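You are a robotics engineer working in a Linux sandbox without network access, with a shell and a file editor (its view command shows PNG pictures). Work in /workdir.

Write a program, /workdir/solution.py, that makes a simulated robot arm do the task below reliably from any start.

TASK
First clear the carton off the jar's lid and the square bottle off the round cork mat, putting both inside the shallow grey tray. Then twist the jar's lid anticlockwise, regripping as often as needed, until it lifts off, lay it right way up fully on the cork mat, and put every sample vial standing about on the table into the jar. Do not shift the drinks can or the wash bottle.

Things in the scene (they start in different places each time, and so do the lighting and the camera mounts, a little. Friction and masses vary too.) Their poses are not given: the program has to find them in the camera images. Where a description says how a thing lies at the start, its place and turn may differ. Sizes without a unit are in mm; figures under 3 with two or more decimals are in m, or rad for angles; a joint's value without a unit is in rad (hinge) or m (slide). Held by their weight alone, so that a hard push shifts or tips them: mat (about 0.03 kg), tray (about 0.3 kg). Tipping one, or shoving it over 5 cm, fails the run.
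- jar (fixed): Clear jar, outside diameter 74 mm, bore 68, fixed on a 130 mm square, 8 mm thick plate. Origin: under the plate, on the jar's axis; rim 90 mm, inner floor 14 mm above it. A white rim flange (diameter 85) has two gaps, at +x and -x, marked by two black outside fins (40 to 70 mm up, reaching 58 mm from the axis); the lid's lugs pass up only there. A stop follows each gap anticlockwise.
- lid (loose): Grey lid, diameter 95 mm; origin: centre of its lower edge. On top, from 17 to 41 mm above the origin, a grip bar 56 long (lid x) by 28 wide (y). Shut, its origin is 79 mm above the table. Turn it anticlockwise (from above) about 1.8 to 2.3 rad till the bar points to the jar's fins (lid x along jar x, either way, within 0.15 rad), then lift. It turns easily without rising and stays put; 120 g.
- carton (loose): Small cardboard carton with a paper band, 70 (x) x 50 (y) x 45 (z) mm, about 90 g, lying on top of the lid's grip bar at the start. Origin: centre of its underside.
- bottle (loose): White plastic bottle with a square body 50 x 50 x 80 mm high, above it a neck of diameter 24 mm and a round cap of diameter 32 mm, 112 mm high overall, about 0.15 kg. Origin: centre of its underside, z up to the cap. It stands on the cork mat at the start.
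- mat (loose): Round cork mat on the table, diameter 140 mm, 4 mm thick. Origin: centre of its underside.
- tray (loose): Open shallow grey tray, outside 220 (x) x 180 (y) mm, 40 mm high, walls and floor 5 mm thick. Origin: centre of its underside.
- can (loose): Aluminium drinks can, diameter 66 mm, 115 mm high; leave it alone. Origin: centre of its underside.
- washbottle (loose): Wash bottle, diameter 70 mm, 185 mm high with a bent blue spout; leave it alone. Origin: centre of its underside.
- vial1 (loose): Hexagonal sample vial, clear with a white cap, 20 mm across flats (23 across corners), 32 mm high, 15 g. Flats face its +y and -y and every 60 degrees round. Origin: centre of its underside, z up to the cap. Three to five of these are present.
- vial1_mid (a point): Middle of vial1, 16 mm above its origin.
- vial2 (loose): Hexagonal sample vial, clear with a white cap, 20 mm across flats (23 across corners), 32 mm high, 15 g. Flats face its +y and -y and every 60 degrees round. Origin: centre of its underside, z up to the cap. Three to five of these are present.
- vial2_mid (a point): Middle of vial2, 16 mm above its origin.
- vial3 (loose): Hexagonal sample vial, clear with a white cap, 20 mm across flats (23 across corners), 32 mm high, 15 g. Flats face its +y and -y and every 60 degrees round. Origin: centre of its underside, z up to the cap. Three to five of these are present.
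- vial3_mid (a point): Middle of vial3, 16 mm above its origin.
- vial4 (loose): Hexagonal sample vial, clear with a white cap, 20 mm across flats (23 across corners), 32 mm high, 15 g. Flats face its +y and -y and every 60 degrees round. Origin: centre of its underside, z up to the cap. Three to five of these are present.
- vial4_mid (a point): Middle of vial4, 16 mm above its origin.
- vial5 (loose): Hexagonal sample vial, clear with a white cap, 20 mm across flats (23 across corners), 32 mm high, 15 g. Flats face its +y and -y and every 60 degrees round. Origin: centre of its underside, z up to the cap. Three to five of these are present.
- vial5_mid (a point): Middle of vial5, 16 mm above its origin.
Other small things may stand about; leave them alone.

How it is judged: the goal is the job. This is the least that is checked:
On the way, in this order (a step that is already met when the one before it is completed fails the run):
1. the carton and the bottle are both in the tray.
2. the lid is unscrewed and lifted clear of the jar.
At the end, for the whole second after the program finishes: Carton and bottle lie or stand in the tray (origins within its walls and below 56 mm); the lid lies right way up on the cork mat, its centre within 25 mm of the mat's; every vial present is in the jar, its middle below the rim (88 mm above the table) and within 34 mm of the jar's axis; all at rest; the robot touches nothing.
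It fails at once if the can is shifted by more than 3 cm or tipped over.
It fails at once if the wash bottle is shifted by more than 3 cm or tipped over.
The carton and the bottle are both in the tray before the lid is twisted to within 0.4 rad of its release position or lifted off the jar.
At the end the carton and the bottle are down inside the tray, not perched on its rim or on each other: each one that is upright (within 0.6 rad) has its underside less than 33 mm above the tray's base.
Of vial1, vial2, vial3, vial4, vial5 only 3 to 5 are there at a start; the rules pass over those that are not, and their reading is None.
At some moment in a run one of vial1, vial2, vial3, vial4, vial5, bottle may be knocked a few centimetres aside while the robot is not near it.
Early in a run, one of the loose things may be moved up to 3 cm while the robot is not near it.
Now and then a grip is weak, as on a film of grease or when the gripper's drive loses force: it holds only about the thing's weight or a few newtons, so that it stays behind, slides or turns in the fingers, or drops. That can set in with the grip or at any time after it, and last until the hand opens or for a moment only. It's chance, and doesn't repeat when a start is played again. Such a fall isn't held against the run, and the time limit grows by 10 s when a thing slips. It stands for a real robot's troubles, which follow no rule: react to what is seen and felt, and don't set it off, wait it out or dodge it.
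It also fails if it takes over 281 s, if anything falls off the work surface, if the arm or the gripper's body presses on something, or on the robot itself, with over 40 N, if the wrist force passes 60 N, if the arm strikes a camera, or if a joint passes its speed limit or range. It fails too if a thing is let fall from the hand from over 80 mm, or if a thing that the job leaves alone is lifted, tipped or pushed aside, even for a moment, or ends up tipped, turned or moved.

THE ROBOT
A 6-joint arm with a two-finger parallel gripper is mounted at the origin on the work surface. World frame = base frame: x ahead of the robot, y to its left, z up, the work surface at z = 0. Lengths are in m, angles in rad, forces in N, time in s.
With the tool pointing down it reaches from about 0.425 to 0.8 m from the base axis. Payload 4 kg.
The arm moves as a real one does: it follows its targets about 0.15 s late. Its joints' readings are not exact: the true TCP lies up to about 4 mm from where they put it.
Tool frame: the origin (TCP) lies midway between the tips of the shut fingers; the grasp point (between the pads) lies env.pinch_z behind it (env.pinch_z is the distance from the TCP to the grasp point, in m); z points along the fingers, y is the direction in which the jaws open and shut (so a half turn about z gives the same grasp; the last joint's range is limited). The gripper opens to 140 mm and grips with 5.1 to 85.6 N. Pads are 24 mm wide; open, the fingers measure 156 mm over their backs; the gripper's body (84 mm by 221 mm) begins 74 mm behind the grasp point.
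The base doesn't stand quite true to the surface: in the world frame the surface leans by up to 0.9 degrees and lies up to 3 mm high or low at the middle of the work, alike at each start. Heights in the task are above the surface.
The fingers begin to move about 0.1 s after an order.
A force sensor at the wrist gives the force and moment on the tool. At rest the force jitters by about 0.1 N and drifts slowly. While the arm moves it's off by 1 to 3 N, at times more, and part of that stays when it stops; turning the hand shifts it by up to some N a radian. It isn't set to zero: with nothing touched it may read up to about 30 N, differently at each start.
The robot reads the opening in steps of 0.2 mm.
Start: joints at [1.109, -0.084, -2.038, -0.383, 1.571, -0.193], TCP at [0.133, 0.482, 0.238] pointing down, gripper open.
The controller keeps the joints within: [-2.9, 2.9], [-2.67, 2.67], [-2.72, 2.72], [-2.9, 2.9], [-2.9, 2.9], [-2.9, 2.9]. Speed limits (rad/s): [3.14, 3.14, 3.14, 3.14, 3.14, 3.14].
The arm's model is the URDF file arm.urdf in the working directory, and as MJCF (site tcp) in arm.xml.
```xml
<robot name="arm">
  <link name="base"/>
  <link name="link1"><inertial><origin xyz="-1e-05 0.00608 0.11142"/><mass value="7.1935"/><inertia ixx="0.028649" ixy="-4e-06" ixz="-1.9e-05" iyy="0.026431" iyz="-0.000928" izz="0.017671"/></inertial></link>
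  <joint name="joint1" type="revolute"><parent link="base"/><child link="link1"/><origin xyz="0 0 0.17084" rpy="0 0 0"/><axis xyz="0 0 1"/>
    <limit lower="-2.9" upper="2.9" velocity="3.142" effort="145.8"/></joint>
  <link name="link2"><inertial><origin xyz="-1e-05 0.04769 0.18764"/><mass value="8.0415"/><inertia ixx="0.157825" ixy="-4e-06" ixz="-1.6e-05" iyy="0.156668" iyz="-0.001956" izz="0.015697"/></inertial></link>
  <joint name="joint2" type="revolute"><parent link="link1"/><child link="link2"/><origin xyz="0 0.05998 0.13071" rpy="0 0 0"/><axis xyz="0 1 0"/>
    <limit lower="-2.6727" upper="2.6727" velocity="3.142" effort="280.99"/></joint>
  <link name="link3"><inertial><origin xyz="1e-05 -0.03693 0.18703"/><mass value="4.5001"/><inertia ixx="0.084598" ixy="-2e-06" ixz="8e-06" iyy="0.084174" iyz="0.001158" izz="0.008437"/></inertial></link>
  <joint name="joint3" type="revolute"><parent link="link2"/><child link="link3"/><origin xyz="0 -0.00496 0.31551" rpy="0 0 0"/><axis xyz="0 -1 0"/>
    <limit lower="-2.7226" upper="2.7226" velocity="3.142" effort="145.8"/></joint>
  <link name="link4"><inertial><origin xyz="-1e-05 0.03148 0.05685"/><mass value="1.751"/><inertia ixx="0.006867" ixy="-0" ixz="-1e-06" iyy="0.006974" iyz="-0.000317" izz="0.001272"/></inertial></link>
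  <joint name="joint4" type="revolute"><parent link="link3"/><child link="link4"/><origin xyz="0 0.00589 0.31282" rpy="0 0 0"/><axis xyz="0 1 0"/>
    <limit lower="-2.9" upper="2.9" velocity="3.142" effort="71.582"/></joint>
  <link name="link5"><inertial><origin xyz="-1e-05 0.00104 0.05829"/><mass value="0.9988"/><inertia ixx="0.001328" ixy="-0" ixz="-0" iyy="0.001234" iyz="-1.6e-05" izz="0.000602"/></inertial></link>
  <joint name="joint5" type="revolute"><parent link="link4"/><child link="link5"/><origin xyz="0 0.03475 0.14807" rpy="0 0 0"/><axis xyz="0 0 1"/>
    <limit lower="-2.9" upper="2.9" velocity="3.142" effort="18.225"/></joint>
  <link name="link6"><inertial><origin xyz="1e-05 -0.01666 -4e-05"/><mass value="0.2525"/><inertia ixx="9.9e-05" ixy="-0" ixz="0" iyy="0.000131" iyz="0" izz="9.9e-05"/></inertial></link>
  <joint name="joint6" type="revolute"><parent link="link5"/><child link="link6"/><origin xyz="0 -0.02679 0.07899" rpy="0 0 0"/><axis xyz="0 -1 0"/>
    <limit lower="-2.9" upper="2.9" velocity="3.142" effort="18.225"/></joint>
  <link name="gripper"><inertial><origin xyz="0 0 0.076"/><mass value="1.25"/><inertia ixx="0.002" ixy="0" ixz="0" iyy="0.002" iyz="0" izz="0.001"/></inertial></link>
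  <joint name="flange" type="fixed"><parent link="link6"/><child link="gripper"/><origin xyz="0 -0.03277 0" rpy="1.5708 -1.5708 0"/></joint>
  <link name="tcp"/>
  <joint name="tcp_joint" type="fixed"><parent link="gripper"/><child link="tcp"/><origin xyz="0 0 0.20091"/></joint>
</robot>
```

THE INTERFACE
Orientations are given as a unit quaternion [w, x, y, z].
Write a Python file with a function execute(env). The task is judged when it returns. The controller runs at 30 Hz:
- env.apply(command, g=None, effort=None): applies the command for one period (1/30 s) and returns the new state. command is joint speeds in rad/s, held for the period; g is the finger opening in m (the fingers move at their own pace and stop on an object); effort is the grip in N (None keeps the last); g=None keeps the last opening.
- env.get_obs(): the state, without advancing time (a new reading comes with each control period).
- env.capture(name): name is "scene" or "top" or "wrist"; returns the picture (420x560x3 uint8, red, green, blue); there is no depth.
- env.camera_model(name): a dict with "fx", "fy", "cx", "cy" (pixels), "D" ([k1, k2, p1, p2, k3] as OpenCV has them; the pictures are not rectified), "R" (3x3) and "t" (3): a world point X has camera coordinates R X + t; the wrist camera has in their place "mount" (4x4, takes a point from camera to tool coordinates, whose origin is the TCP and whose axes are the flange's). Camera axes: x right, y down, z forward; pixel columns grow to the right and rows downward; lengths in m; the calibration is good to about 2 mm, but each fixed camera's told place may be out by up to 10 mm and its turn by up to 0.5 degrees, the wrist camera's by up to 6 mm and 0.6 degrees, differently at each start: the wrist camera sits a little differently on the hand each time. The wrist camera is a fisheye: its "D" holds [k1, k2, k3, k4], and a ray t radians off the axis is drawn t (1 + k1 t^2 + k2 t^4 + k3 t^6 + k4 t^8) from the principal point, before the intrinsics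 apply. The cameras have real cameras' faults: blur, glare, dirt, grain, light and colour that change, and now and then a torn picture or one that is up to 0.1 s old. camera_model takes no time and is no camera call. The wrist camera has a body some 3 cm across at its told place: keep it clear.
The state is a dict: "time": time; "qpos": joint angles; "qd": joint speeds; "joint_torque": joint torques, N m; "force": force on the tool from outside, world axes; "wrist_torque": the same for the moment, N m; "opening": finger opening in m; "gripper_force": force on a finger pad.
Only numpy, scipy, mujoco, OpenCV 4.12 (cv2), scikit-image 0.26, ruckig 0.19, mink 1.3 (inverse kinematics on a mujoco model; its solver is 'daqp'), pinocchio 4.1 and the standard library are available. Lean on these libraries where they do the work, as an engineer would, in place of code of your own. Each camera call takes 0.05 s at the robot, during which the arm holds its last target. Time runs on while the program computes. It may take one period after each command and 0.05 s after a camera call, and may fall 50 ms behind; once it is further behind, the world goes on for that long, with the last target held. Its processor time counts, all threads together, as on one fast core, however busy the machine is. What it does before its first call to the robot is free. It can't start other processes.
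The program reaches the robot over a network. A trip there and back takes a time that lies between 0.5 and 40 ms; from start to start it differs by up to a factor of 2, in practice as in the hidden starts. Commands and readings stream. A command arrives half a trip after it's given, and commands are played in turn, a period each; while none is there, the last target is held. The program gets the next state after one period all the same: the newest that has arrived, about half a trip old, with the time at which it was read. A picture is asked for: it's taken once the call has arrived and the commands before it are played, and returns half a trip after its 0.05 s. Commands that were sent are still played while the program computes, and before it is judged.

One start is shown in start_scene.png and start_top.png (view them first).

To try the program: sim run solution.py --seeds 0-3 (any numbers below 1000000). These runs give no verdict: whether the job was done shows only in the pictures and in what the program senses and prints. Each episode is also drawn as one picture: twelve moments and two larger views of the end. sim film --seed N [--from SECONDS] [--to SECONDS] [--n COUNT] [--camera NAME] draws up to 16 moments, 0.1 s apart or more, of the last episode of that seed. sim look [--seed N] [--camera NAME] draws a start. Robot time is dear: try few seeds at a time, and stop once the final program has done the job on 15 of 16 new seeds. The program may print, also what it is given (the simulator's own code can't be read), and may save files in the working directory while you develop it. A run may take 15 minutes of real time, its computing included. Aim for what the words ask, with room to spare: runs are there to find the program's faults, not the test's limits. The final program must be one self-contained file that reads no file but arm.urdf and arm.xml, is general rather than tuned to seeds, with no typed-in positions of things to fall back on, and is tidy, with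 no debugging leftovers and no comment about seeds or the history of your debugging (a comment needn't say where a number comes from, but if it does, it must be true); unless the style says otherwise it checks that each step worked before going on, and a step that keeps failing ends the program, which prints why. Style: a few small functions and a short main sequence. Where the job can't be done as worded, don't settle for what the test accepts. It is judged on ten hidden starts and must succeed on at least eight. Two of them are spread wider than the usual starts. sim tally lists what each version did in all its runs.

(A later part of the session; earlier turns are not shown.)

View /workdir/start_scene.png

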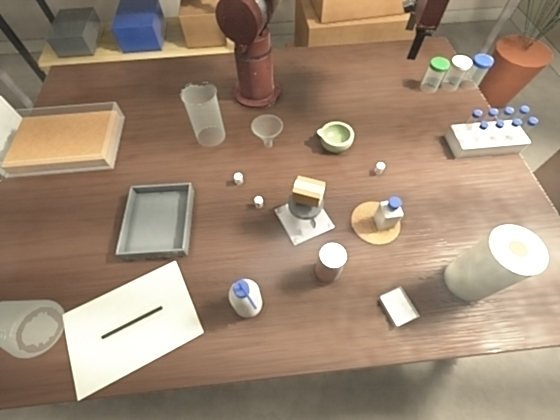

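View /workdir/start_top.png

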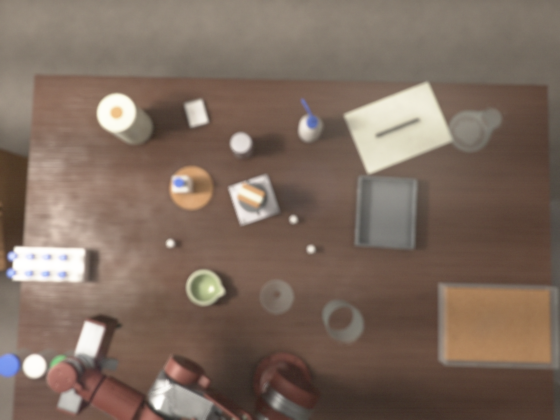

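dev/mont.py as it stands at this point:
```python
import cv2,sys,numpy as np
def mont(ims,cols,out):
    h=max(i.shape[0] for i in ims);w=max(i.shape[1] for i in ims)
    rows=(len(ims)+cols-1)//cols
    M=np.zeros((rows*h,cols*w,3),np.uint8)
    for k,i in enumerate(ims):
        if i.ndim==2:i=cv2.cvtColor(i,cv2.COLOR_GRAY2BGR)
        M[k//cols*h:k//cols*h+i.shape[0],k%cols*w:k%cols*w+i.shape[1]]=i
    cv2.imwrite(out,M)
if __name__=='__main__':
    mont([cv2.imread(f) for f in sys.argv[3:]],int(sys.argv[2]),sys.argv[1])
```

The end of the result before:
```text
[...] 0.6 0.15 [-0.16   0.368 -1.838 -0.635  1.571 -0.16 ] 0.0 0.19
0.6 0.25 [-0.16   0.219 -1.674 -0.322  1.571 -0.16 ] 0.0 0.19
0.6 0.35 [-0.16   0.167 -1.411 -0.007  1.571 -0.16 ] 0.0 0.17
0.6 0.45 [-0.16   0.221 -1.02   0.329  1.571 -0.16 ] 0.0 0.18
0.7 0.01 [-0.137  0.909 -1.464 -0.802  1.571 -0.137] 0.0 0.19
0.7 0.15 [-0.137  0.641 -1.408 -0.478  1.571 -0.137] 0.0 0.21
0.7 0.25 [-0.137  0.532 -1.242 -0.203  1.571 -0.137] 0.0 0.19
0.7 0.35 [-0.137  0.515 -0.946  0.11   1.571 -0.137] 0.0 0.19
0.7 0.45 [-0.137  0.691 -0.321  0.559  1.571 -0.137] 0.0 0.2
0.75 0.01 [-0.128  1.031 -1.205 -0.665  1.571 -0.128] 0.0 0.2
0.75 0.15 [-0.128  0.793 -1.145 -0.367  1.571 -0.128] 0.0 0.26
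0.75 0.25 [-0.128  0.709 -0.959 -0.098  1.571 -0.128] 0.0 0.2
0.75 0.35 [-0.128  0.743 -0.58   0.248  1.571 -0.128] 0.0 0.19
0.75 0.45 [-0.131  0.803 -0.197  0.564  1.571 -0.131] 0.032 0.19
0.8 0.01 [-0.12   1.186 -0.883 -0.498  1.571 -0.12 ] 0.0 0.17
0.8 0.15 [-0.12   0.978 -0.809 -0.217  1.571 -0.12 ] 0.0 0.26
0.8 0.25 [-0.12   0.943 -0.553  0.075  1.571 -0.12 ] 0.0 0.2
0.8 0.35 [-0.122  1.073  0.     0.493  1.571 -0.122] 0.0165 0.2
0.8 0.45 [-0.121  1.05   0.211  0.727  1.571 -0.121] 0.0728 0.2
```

```bash
cd /workdir; mkdir -p dev/data; cat > dev/p1.py <<'E'
import numpy as np, mujoco, mink, ruckig, pickle, hashlib
DT=1/30
def execute(env):
    m=mujoco.MjModel.from_xml_path('arm.xml');c=mink.Configuration(m);task=mink.FrameTask('tcp','site',1,1)
    def fk(q):
        c.update(q);return c.get_transform_frame_to_world('tcp','site').as_matrix()
    def ik(p,q):
        c.update(q);cs,sn=np.cos(p[3]),np.sin(p[3])
        task.set_target(mink.SE3.from_rotation_and_translation(mink.SO3.from_matrix(np.array([[cs,sn,0],[sn,-cs,0],[0,0,-1]])),np.array(p[:3])))
        for i in range(3): c.integrate_inplace(mink.solve_ik(c,[task],1,'daqp',1e-6),1)
        return c.q.copy()
    S=dict(q=env.get_obs()['qpos'].copy());T=fk(S['q']);S['p']=[*T[:3,3],np.arctan2(T[1,0],T[0,0])]
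    log=[];shots=[]
    def move(p,g=None):
        o=ruckig.Ruckig(4,DT);i=ruckig.InputParameter(4);out=ruckig.OutputParameter(4)
        i.current_position=S['p'];i.target_position=list(p);i.max_velocity=[.35,.35,.3,1.8];i.max_acceleration=[1,1,1,4];i.max_jerk=[6,6,6,25]
        while True:
            r=o.update(i,out);out.pass_to_input(i);q=ik(out.new_position,S['q'])
            ob=env.apply((q-S['q'])/DT,g);S['q']=q;log.append((q,ob))
            if r!=ruckig.Result.Working:break
        S['p']=list(p)
        for k in range(15): log.append((q,env.apply(np.zeros(6))))
    def shot(n):
        im=env.capture(n);ob=env.get_obs();shots.append(dict(name=n,img=im,T=fk(ob['qpos']),obs=ob))
    for k in range(3): shot('top');shot('scene')
    shot('wrist')
    for p,g in [((.42,.3,.3,.4),.14),((.55,.25,.27,0),.14),((.55,.05,.27,0),.14),((.55,-.1,.27,0),.14),((.55,-.3,.27,0),.14),((.62,-.1,.25,-1.57),.1),((.62,.1,.25,1.57),.05),((.5,.1,.25,1.57),.0)]:
        move(p,g);shot('wrist');shot('wrist')
        print(np.round(shots[-1]['T'][:3,3]-p[:3],4),np.round(shots[-1]['obs']['force'],2),shots[-1]['obs']['time'])
    cams={n:env.camera_model(n) for n in('top','scene','wrist')}
    f='dev/data/s_%s.pkl'%hashlib.md5(cams['top']['t'].tobytes()).hexdigest()[:5]
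    pickle.dump(dict(cams=cams,shots=shots,log=log),open(f,'wb'));print(f)
E
time sim run dev/p1.py --seeds 0-2
```

```text
seed 0: ran (17.01 s)
  peaks (forces smoothed over 0.04 s; joint_speed as a share of its limit): {'wrist_N': 1.83, 'joint_speed': 0.66}
  printed:
    [0.0009 0.0007 0.0034] [  4.31   7.73 -13.54] 2.4333
    [0.0011 0.0007 0.004 ] [  4.49   7.8  -13.25] 3.9917
    [0.0014 0.0002 0.0037] [  4.62   7.24 -12.94] 5.725
    [ 0.0014 -0.0001  0.0037] [  4.53   7.53 -13.25] 7.3167
    [ 0.0012 -0.0005  0.004 ] [  4.47   7.39 -13.01] 9.0417
    [ 0.0014 -0.0005  0.004 ] [  3.69   6.6  -13.29] 11.175
    [ 0.0015 -0.0001  0.004 ] [  3.96   8.12 -12.99] 14.1667
    [0.0015 0.0002 0.0034] [  3.93   7.8  -12.98] 15.7
    dev/data/s_e0636.pkl
seed 1: ran (16.97 s)
  peaks (forces smoothed over 0.04 s; joint_speed as a share of its limit): {'wrist_N': 1.83, 'joint_speed': 0.66}
  printed:
    [0.0009 0.0007 0.0034] [ 1.14 -7.47 -3.66] 2.425
    [0.0012 0.0007 0.004 ] [ 0.88 -6.93 -3.47] 3.9833
    [0.0014 0.0001 0.0037] [ 0.7  -7.22 -3.39] 5.7083
    [ 0.0014 -0.0002  0.0037] [ 0.72 -7.51 -3.65] 7.3
    [ 0.0012 -0.0005  0.004 ] [ 0.73 -7.38 -3.43] 9.025
    [ 0.0013 -0.0005  0.004 ] [ 0.91 -6.89 -3.68] 11.15
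    [ 0.0015 -0.0001  0.004 ] [ 1.12 -7.32 -3.44] 14.1417
    [0.0015 0.0002 0.0034] [ 1.32 -7.49 -3.64] 15.6667
    dev/data/s_cf029.pkl
seed 2: ran (16.94 s)
  peaks (forces smoothed over 0.04 s; joint_speed as a share of its limit): {'wrist_N': 1.83, 'joint_speed': 0.66}
  printed:
    [0.0009 0.0007 0.0034] [ -0.69  -3.14 -11.15] 2.4083
    [0.0012 0.0007 0.004 ] [ -0.61  -3.29 -11.  ] 3.9667
    [0.0014 0.0002 0.0037] [ -0.41  -2.82 -11.07] 5.6917
    [ 0.0014 -0.0002  0.0037] [ -0.69  -3.08 -11.15] 7.2833
    [ 0.0012 -0.0005  0.004 ] [ -0.23  -3.08 -11.4 ] 9.0
    [ 0.0013 -0.0005  0.004 ] [ -0.31  -3.08 -11.12] 11.125
    [ 0.0015 -0.0001  0.004 ] [  0.06  -2.85 -11.55] 14.1167
    [0.0015 0.0002 0.0034] [ -0.26  -2.88 -10.88] 15.6417
    dev/data/s_65790.pkl
seed 0 drawn, picture: /workdir/pics/film_4_0.png
seed 1 drawn, picture: /workdir/pics/film_4_1.png
seed 2 drawn, picture: /workdir/pics/film_4_2.png
3 run

real	0m30.634s
user	0m0.034s
sys	0m0.004s
```

```bash
cd /workdir; cat > dev/v.py <<E
import pickle,sys;from mont import *
d=pickle.load(open(sys.argv[1],'rb'))
w=[s['img'][...,::-1] for s in d['shots'] if s['name']=='wrist']
mont(w[::2],3,sys.argv[2])
E
python dev/v.py dev/data/s_e0636.pkl dev/a.png;python dev/v.py dev/data/s_cf029.pkl dev/b.png;python dev/v.py dev/data/s_65790.pkl dev/c.png
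```

View /workdir/dev/a.png

View /workdir/dev/b.png

View /workdir/dev/c.png

View /workdir/pics/film_4_0.png

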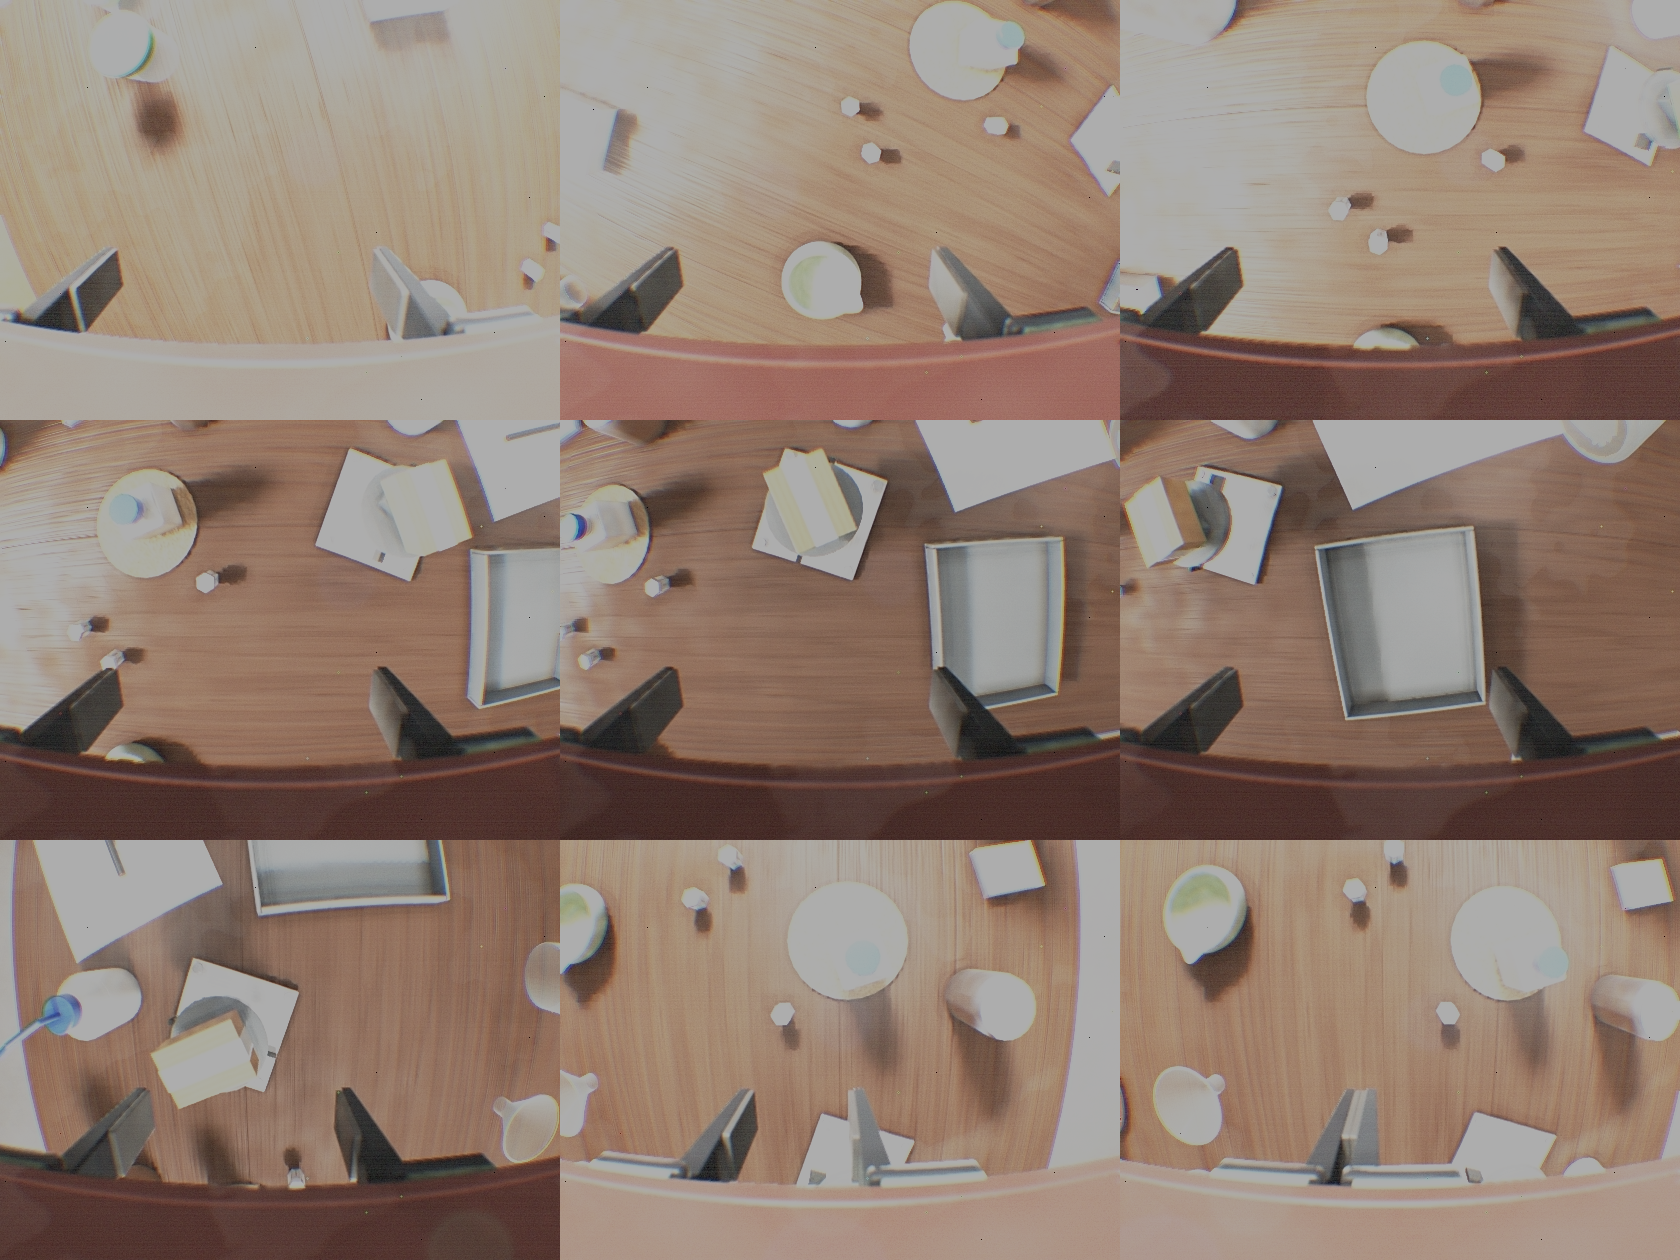

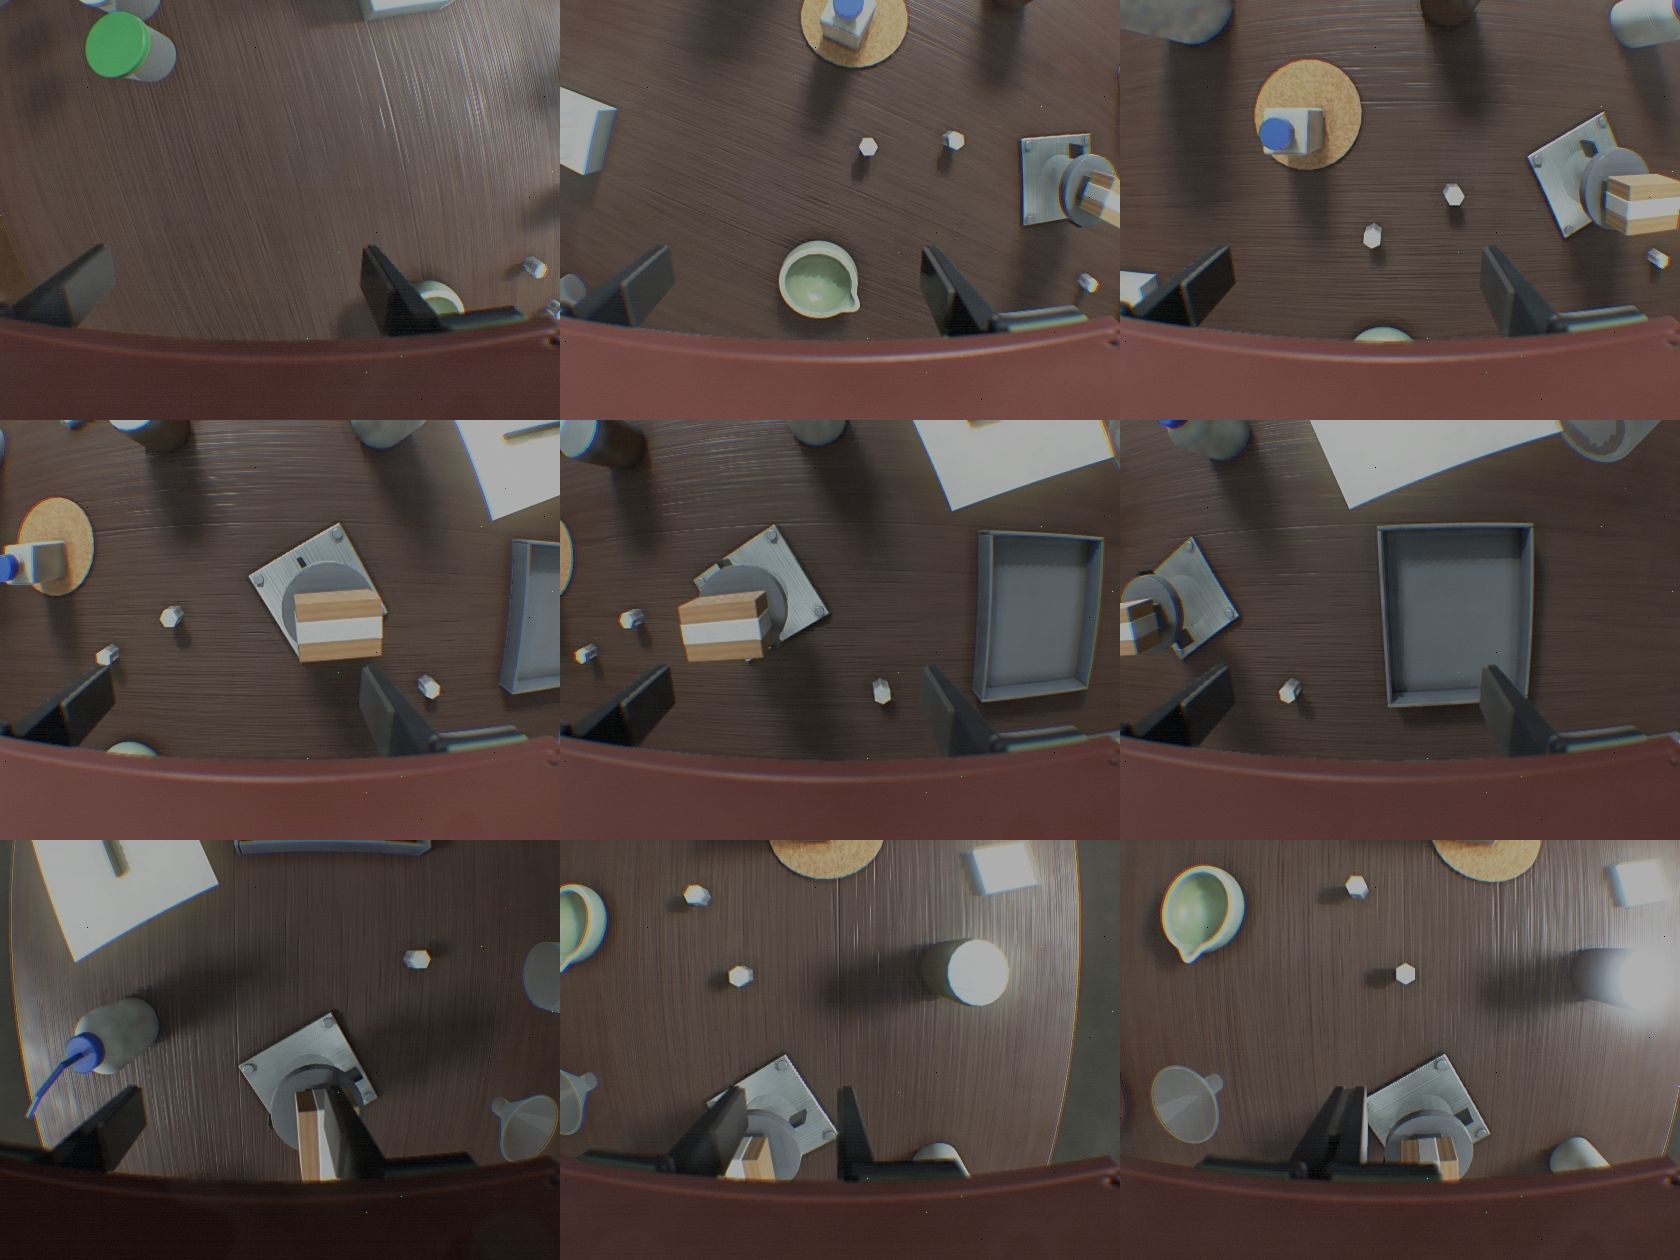

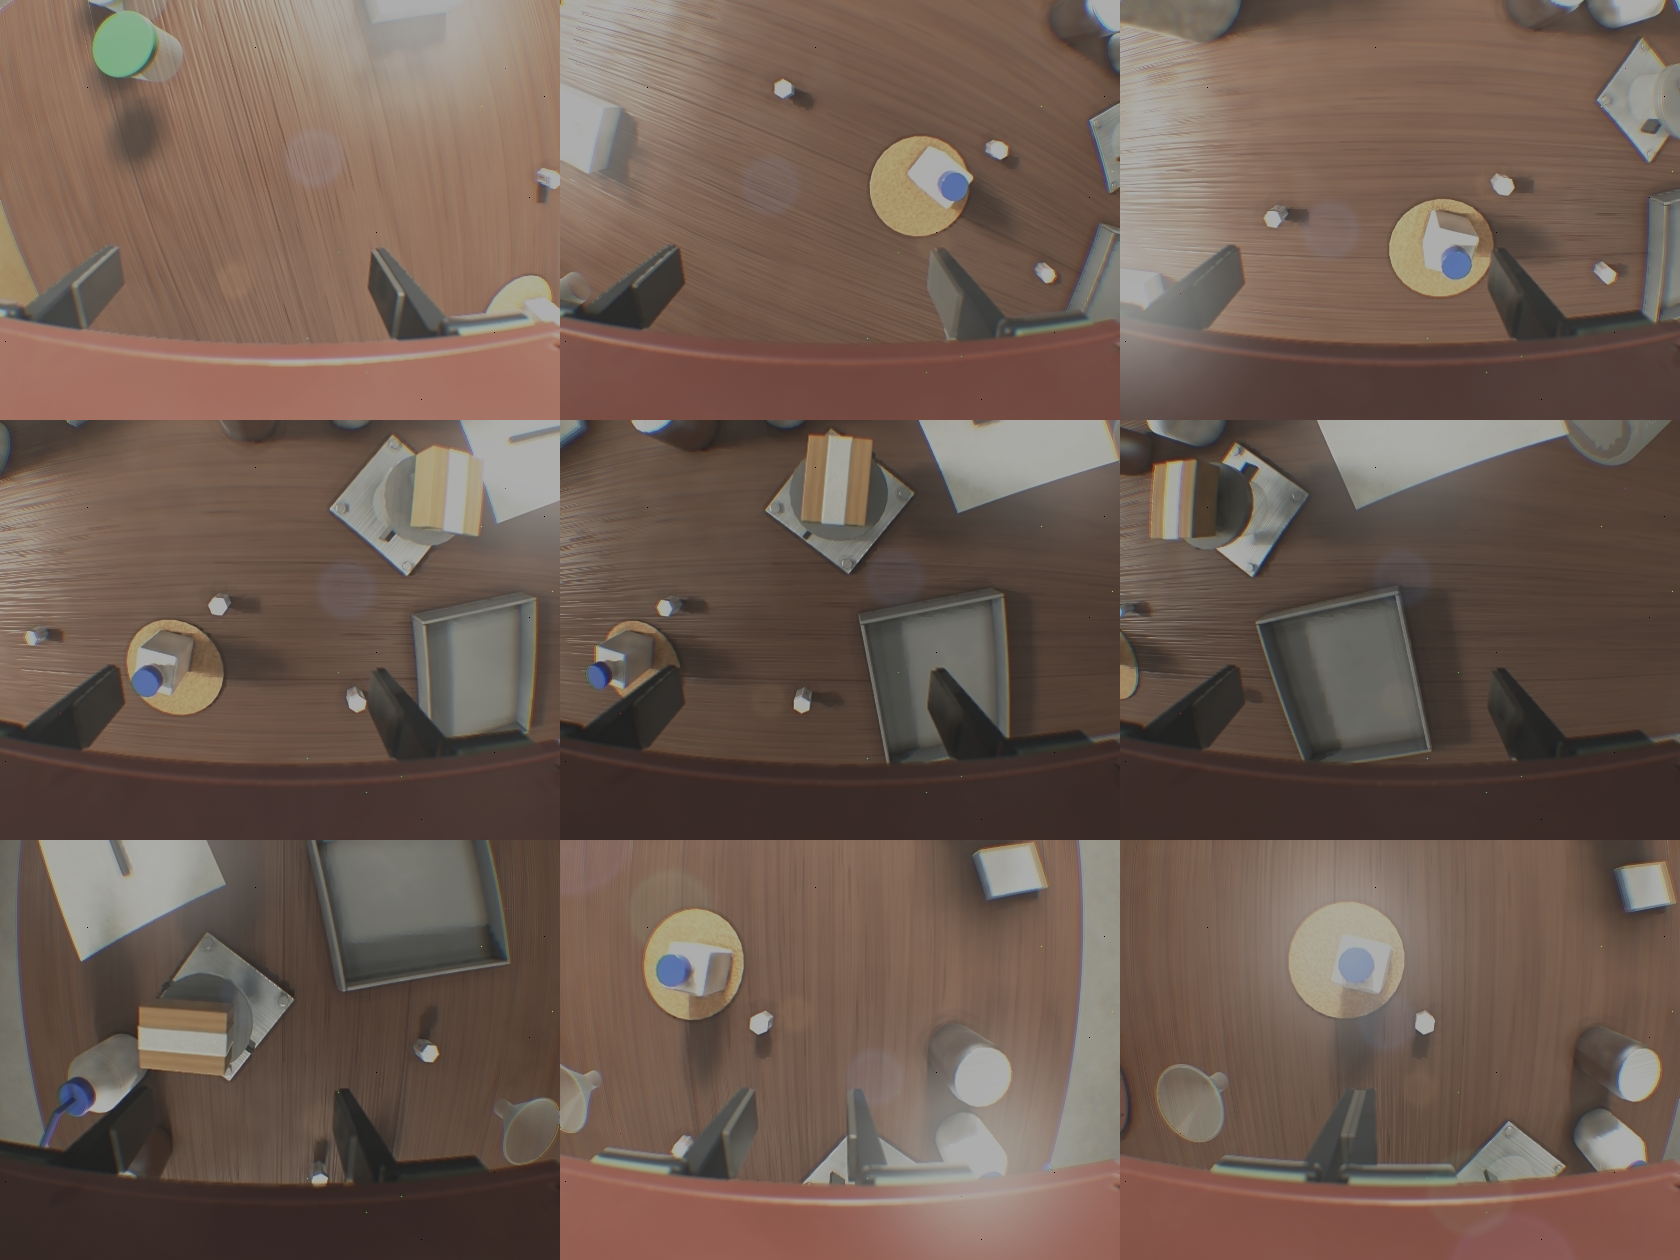

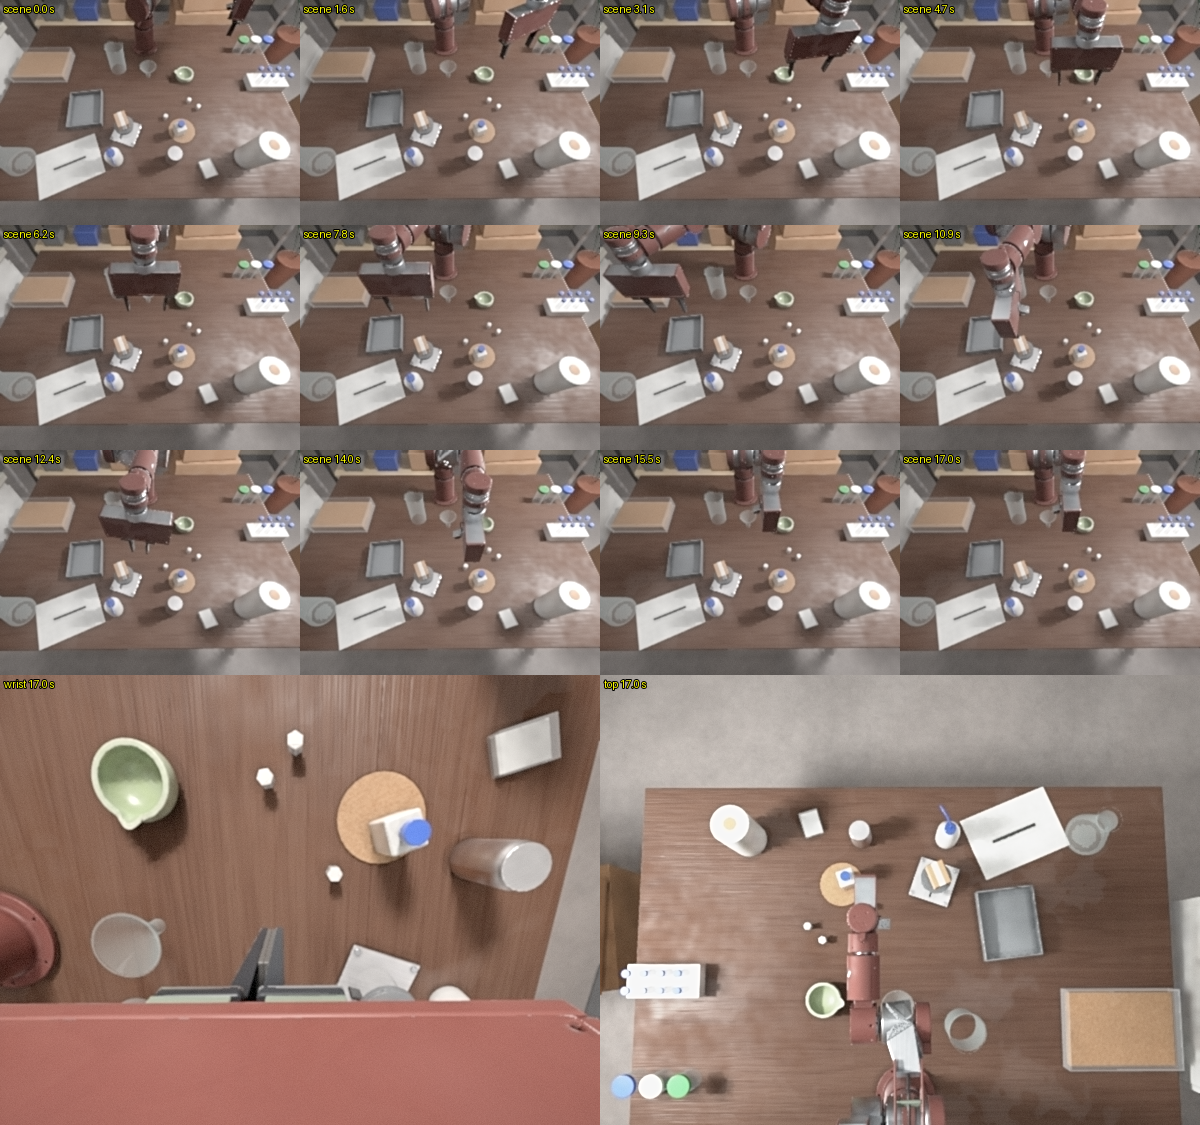

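```bash
cd /workdir; fs=""; for s in $(seq 6 25); do f=$(sim look --seed $s --camera scene | cut -d' ' -f2); fs="$fs $f"; done; python - $fs <<'E'
import sys;sys.path.insert(0,'dev');from mont import *
mont([cv2.imread(f)[90:370,70:490] for f in sys.argv[1:]],4,'dev/a.png')
import pickle
np.set_printoptions(precision=4,suppress=True,linewidth=150)
for f in ('e0636','cf029'):
    d=pickle.load(open(f'dev/data/s_{f}.pkl','rb'));print(d['cams']['wrist']['mount'])
    for q,o in d['log'][:110:5]: print(round(o['time'],3),o['qpos']-q,o['qd'].round(2),o['force'].round(1))
E
```

View /workdir/dev/a.png

```text
[[-0.0007 -0.9659 -0.2589  0.0785]
 [ 1.     -0.001   0.0011  0.0218]
 [-0.0014 -0.2589  0.9659 -0.1805]
 [ 0.      0.      0.      1.    ]]
0.475 [ 0.0001  0.0054  0.0122  0.0161 -0.0001  0.    ] [ 0.  0. -0.  0. -0.  0.] [  4.2   7.6 -13.4]
0.642 [ 0.021   0.0246  0.0076 -0.0169  0.0003 -0.0103] [-0.04 -0.1  -0.06 -0.    0.    0.03] [  3.1   8.9 -13.1]
0.808 [ 0.0791  0.0507  0.0179 -0.0399  0.0005 -0.0321] [-0.37 -0.34 -0.11  0.21 -0.    0.17] [  1.5   8.4 -13.5]
0.975 [ 0.1214  0.0204 -0.0079 -0.0384  0.0002 -0.0255] [-0.71 -0.26 -0.02  0.23 -0.    0.18] [  1.4   7.4 -13.8]
1.142 [ 0.1265 -0.0141 -0.0371 -0.0319 -0.     -0.0243] [-0.81 -0.02  0.17  0.19  0.    0.15] [  4.4   8.7 -13.2]
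1.308 [ 0.1187 -0.0448 -0.0611 -0.0273 -0.0001 -0.0319] [-0.78  0.17  0.33  0.16 -0.    0.18] [  2.    8.5 -13.7]
1.475 [ 0.0991 -0.0477 -0.0656 -0.028  -0.0002 -0.047 ] [-0.7   0.3   0.43  0.14 -0.    0.27] [  5.1   8.1 -12.7]
1.642 [ 0.0562 -0.0196 -0.0421 -0.031  -0.0005 -0.0333] [-0.49  0.15  0.31  0.17 -0.    0.26] [  6.5   7.2 -11.2]
1.808 [ 0.01   -0.008  -0.012  -0.0137 -0.0006 -0.0079] [-0.14  0.02  0.14  0.1   0.    0.09] [  5.4   7.  -13.3]
1.975 [ 0.0019 -0.0061 -0.0024 -0.0056 -0.0002 -0.0011] [-0.01  0.01  0.01  0.02  0.    0.01] [  4.6   7.4 -13.3]
2.142 [ 0.0016 -0.0052 -0.0009 -0.0047 -0.0001 -0.0001] [-0.    0.    0.01  0.    0.    0.  ] [  4.6   8.  -13.3]
2.308 [ 0.001  -0.0049 -0.0003 -0.0046  0.      0.    ] [-0.  0.  0.  0.  0.  0.] [  4.4   8.  -13.4]
2.6 [ 0.0113 -0.0109  0.0052  0.007   0.0002 -0.0074] [-0.02  0.01  0.   -0.    0.    0.02] [  4.1   7.9 -13.3]
2.767 [ 0.0375 -0.0571 -0.0286  0.0175  0.0005 -0.0455] [-0.19  0.2   0.04 -0.13 -0.    0.22] [  4.2   9.3 -13.5]
2.933 [ 0.0461 -0.1036 -0.0826  0.0133  0.0003 -0.0597] [-0.29  0.57  0.43 -0.13 -0.    0.37] [  3.9   8.3 -12.9]
3.1 [ 0.0374 -0.0905 -0.0793  0.0053  0.0002 -0.0667] [-0.28  0.65  0.57 -0.07 -0.    0.42] [  6.    9.  -12.5]
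3.267 [ 0.0184 -0.0334 -0.0217  0.0079  0.     -0.0328] [-0.19  0.34  0.26 -0.08 -0.    0.3 ] [  6.3   7.2 -12.5]
3.433 [ 0.0015 -0.0063 -0.0038 -0.0013  0.     -0.0055] [-0.02  0.03  0.03 -0.04  0.    0.07] [  4.8   7.  -13.5]
3.6 [ 0.0009 -0.0056 -0.0004 -0.0045  0.0002 -0.0007] [-0.    0.    0.   -0.   -0.    0.01] [  4.2   7.7 -13.2]
3.767 [ 0.0009 -0.0055 -0.0003 -0.0045  0.0002 -0.    ] [-0. -0.  0. -0. -0.  0.] [  4.4   7.5 -13.3]
4.058 [ 0.0009 -0.0044  0.0004 -0.0046  0.0002  0.0005] [-0.  0.  0. -0.  0. -0.] [  4.4   7.6 -13.1]
4.225 [ 0.0185  0.0102  0.018  -0.0019  0.0005  0.0181] [-0.05 -0.03 -0.05 -0.01  0.   -0.07] [  5.    7.9 -12.8]
[[-0.0007 -0.9659 -0.2589  0.0785]
 [ 1.     -0.001   0.0011  0.0218]
 [-0.0014 -0.2589  0.9659 -0.1805]
 [ 0.      0.      0.      1.    ]]
0.467 [ 0.0001  0.0054  0.0122  0.0162 -0.0001 -0.    ] [ 0. -0.  0.  0. -0. -0.] [ 1.2 -7.3 -3.2]
0.633 [ 0.0206  0.0237  0.0072 -0.0168  0.0003 -0.0101] [-0.05 -0.11 -0.05  0.01  0.    0.04] [ 0.2 -6.8 -4.3]
0.8 [ 0.076   0.0478  0.017  -0.0381  0.0004 -0.0307] [-0.39 -0.35 -0.11  0.21 -0.    0.18] [-0.4 -7.2 -3.2]
0.967 [ 0.1155  0.0183 -0.008  -0.0364  0.0002 -0.024 ] [-0.72 -0.25 -0.01  0.23 -0.    0.18] [ 1.1 -6.9 -3.8]
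1.133 [ 0.1197 -0.0142 -0.0356 -0.0303 -0.     -0.0231] [-0.81 -0.01  0.18  0.19  0.    0.15] [-0.6 -7.1 -4.3]
1.3 [ 0.1122 -0.0433 -0.0583 -0.026  -0.0001 -0.0303] [-0.78  0.18  0.34  0.16  0.    0.19] [ 0.4 -7.5 -1.2]
1.467 [ 0.0933 -0.0452 -0.0621 -0.0268 -0.0002 -0.0448] [-0.69  0.29  0.43  0.14 -0.    0.28] [ 2.3 -6.1 -4.7]
1.633 [ 0.0522 -0.0184 -0.0396 -0.0295 -0.0005 -0.0311] [-0.48  0.14  0.3   0.17 -0.    0.26] [ 1.4 -6.9 -4.5]
1.8 [ 0.0089 -0.0078 -0.0109 -0.0129 -0.0006 -0.0073] [-0.12  0.02  0.13  0.09  0.    0.08] [ 1.3 -7.8 -2. ]
1.967 [ 0.0018 -0.006  -0.0023 -0.0054 -0.0002 -0.001 ] [-0.    0.01  0.01  0.02  0.    0.01] [ 0.9 -7.3 -3.2]
2.133 [ 0.0015 -0.0052 -0.0009 -0.0047 -0.0001 -0.0001] [-0.    0.    0.01 -0.   -0.    0.  ] [ 0.7 -7.2 -3.2]
2.3 [ 0.0009 -0.0049 -0.0003 -0.0046 -0.     -0.    ] [-0.  0.  0.  0.  0. -0.] [ 1.3 -7.2 -3.5]
2.592 [ 0.0111 -0.0108  0.0053  0.007   0.0002 -0.0073] [-0.02  0.01 -0.   -0.01  0.    0.02] [ 0.5 -6.7 -3.5]
2.758 [ 0.0359 -0.0554 -0.0282  0.0165  0.0004 -0.0437] [-0.2   0.22  0.05 -0.12 -0.    0.23] [-1.1 -7.6 -1.3]
2.925 [ 0.0436 -0.0988 -0.0789  0.0122  0.0003 -0.0567] [-0.29  0.58  0.45 -0.13  0.    0.37] [-0.8 -7.6 -2.6]
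3.092 [ 0.0351 -0.0851 -0.0745  0.0047  0.0001 -0.0632] [-0.28  0.65  0.56 -0.07 -0.    0.42] [ 1.  -7.3 -5. ]
3.258 [ 0.0169 -0.0307 -0.0197  0.0072  0.     -0.0303] [-0.18  0.32  0.24 -0.08 -0.    0.29] [ 2.8 -7.  -4. ]
3.425 [ 0.0013 -0.0061 -0.0035 -0.0016  0.     -0.005 ] [-0.02  0.03  0.03 -0.03  0.    0.06] [ 1.7 -7.3 -3.8]
3.592 [ 0.0009 -0.0056 -0.0004 -0.0045  0.0002 -0.0006] [-0.    0.    0.   -0.   -0.    0.01] [ 1.1 -7.  -3.5]
3.758 [ 0.0009 -0.0056 -0.0003 -0.0045  0.0002 -0.    ] [-0.  0.  0. -0.  0.  0.] [ 0.9 -7.3 -3.9]
4.05 [ 0.0008 -0.0044  0.0005 -0.0045  0.0002  0.0005] [-0.  0.  0. -0. -0.  0.] [ 0.7 -7.  -3.7]
4.217 [ 0.018   0.0099  0.0176 -0.002   0.0004  0.0175] [-0.06 -0.04 -0.06 -0.01 -0.   -0.07] [ 1.  -6.8 -3.3]
```

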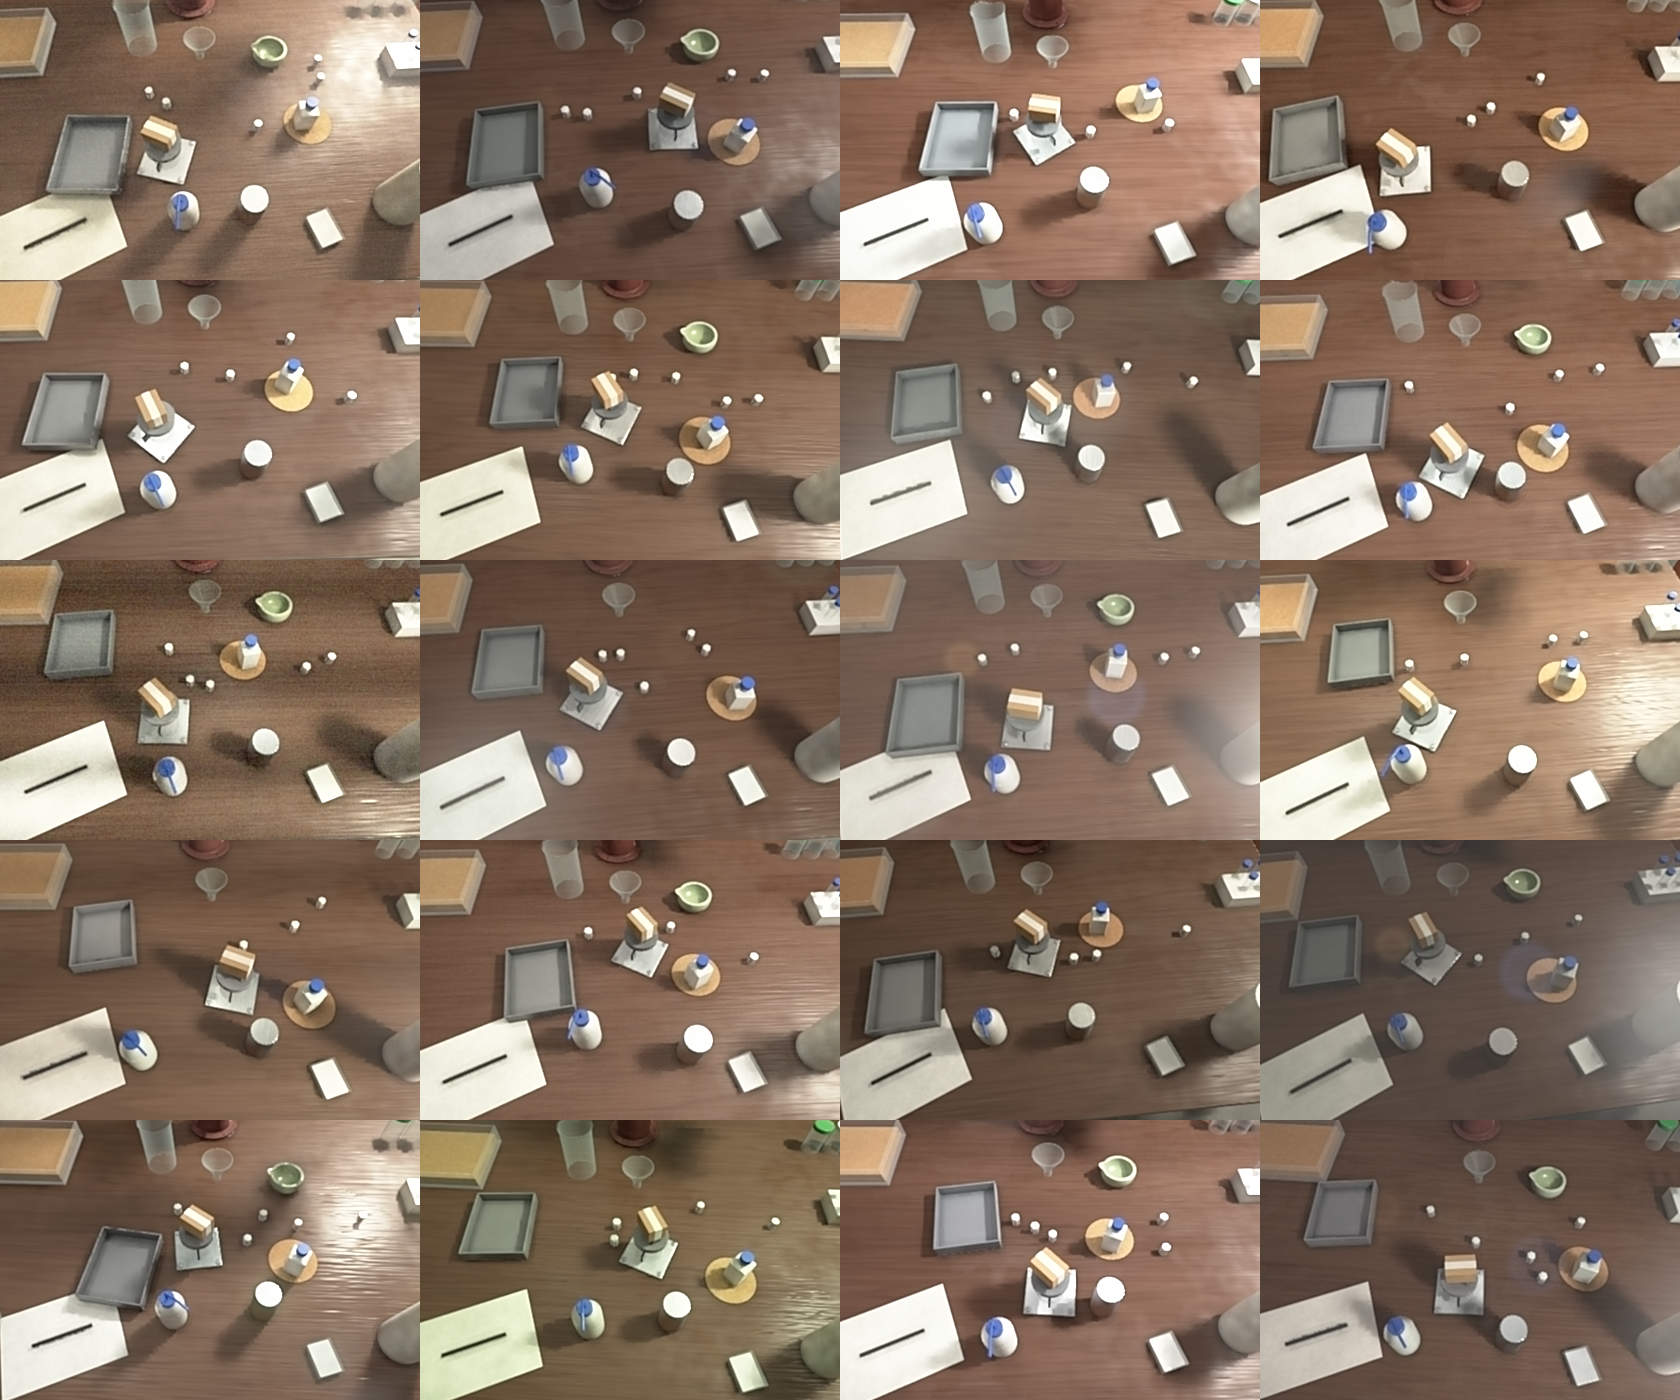

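```bash
cd /workdir; cat > dev/z.py <<'E'
import pickle,sys;from mont import *
d=pickle.load(open('dev/data/s_65790.pkl','rb'));e=pickle.load(open('dev/data/s_cf029.pkl','rb'));f=pickle.load(open('dev/data/s_e0636.pkl','rb'))
W=lambda d:[s['img'][...,::-1] for s in d['shots'] if s['name']=='wrist']
def c(i,x,y,s=140,k=4): return cv2.resize(np.clip(i[y:y+s,x:x+s]*1.4,0,255).astype(np.uint8),None,fx=k,fy=k,interpolation=cv2.INTER_CUBIC)
mont([c(W(d)[0],0,220),c(W(d)[0],350,220),c(W(d)[16],170,220),c(W(e)[12],10,140),c(W(d)[4],340,130),c(W(f)[4],240,30)],3,'dev/a.png')
E
python dev/z.py
```

View /workdir/dev/a.png

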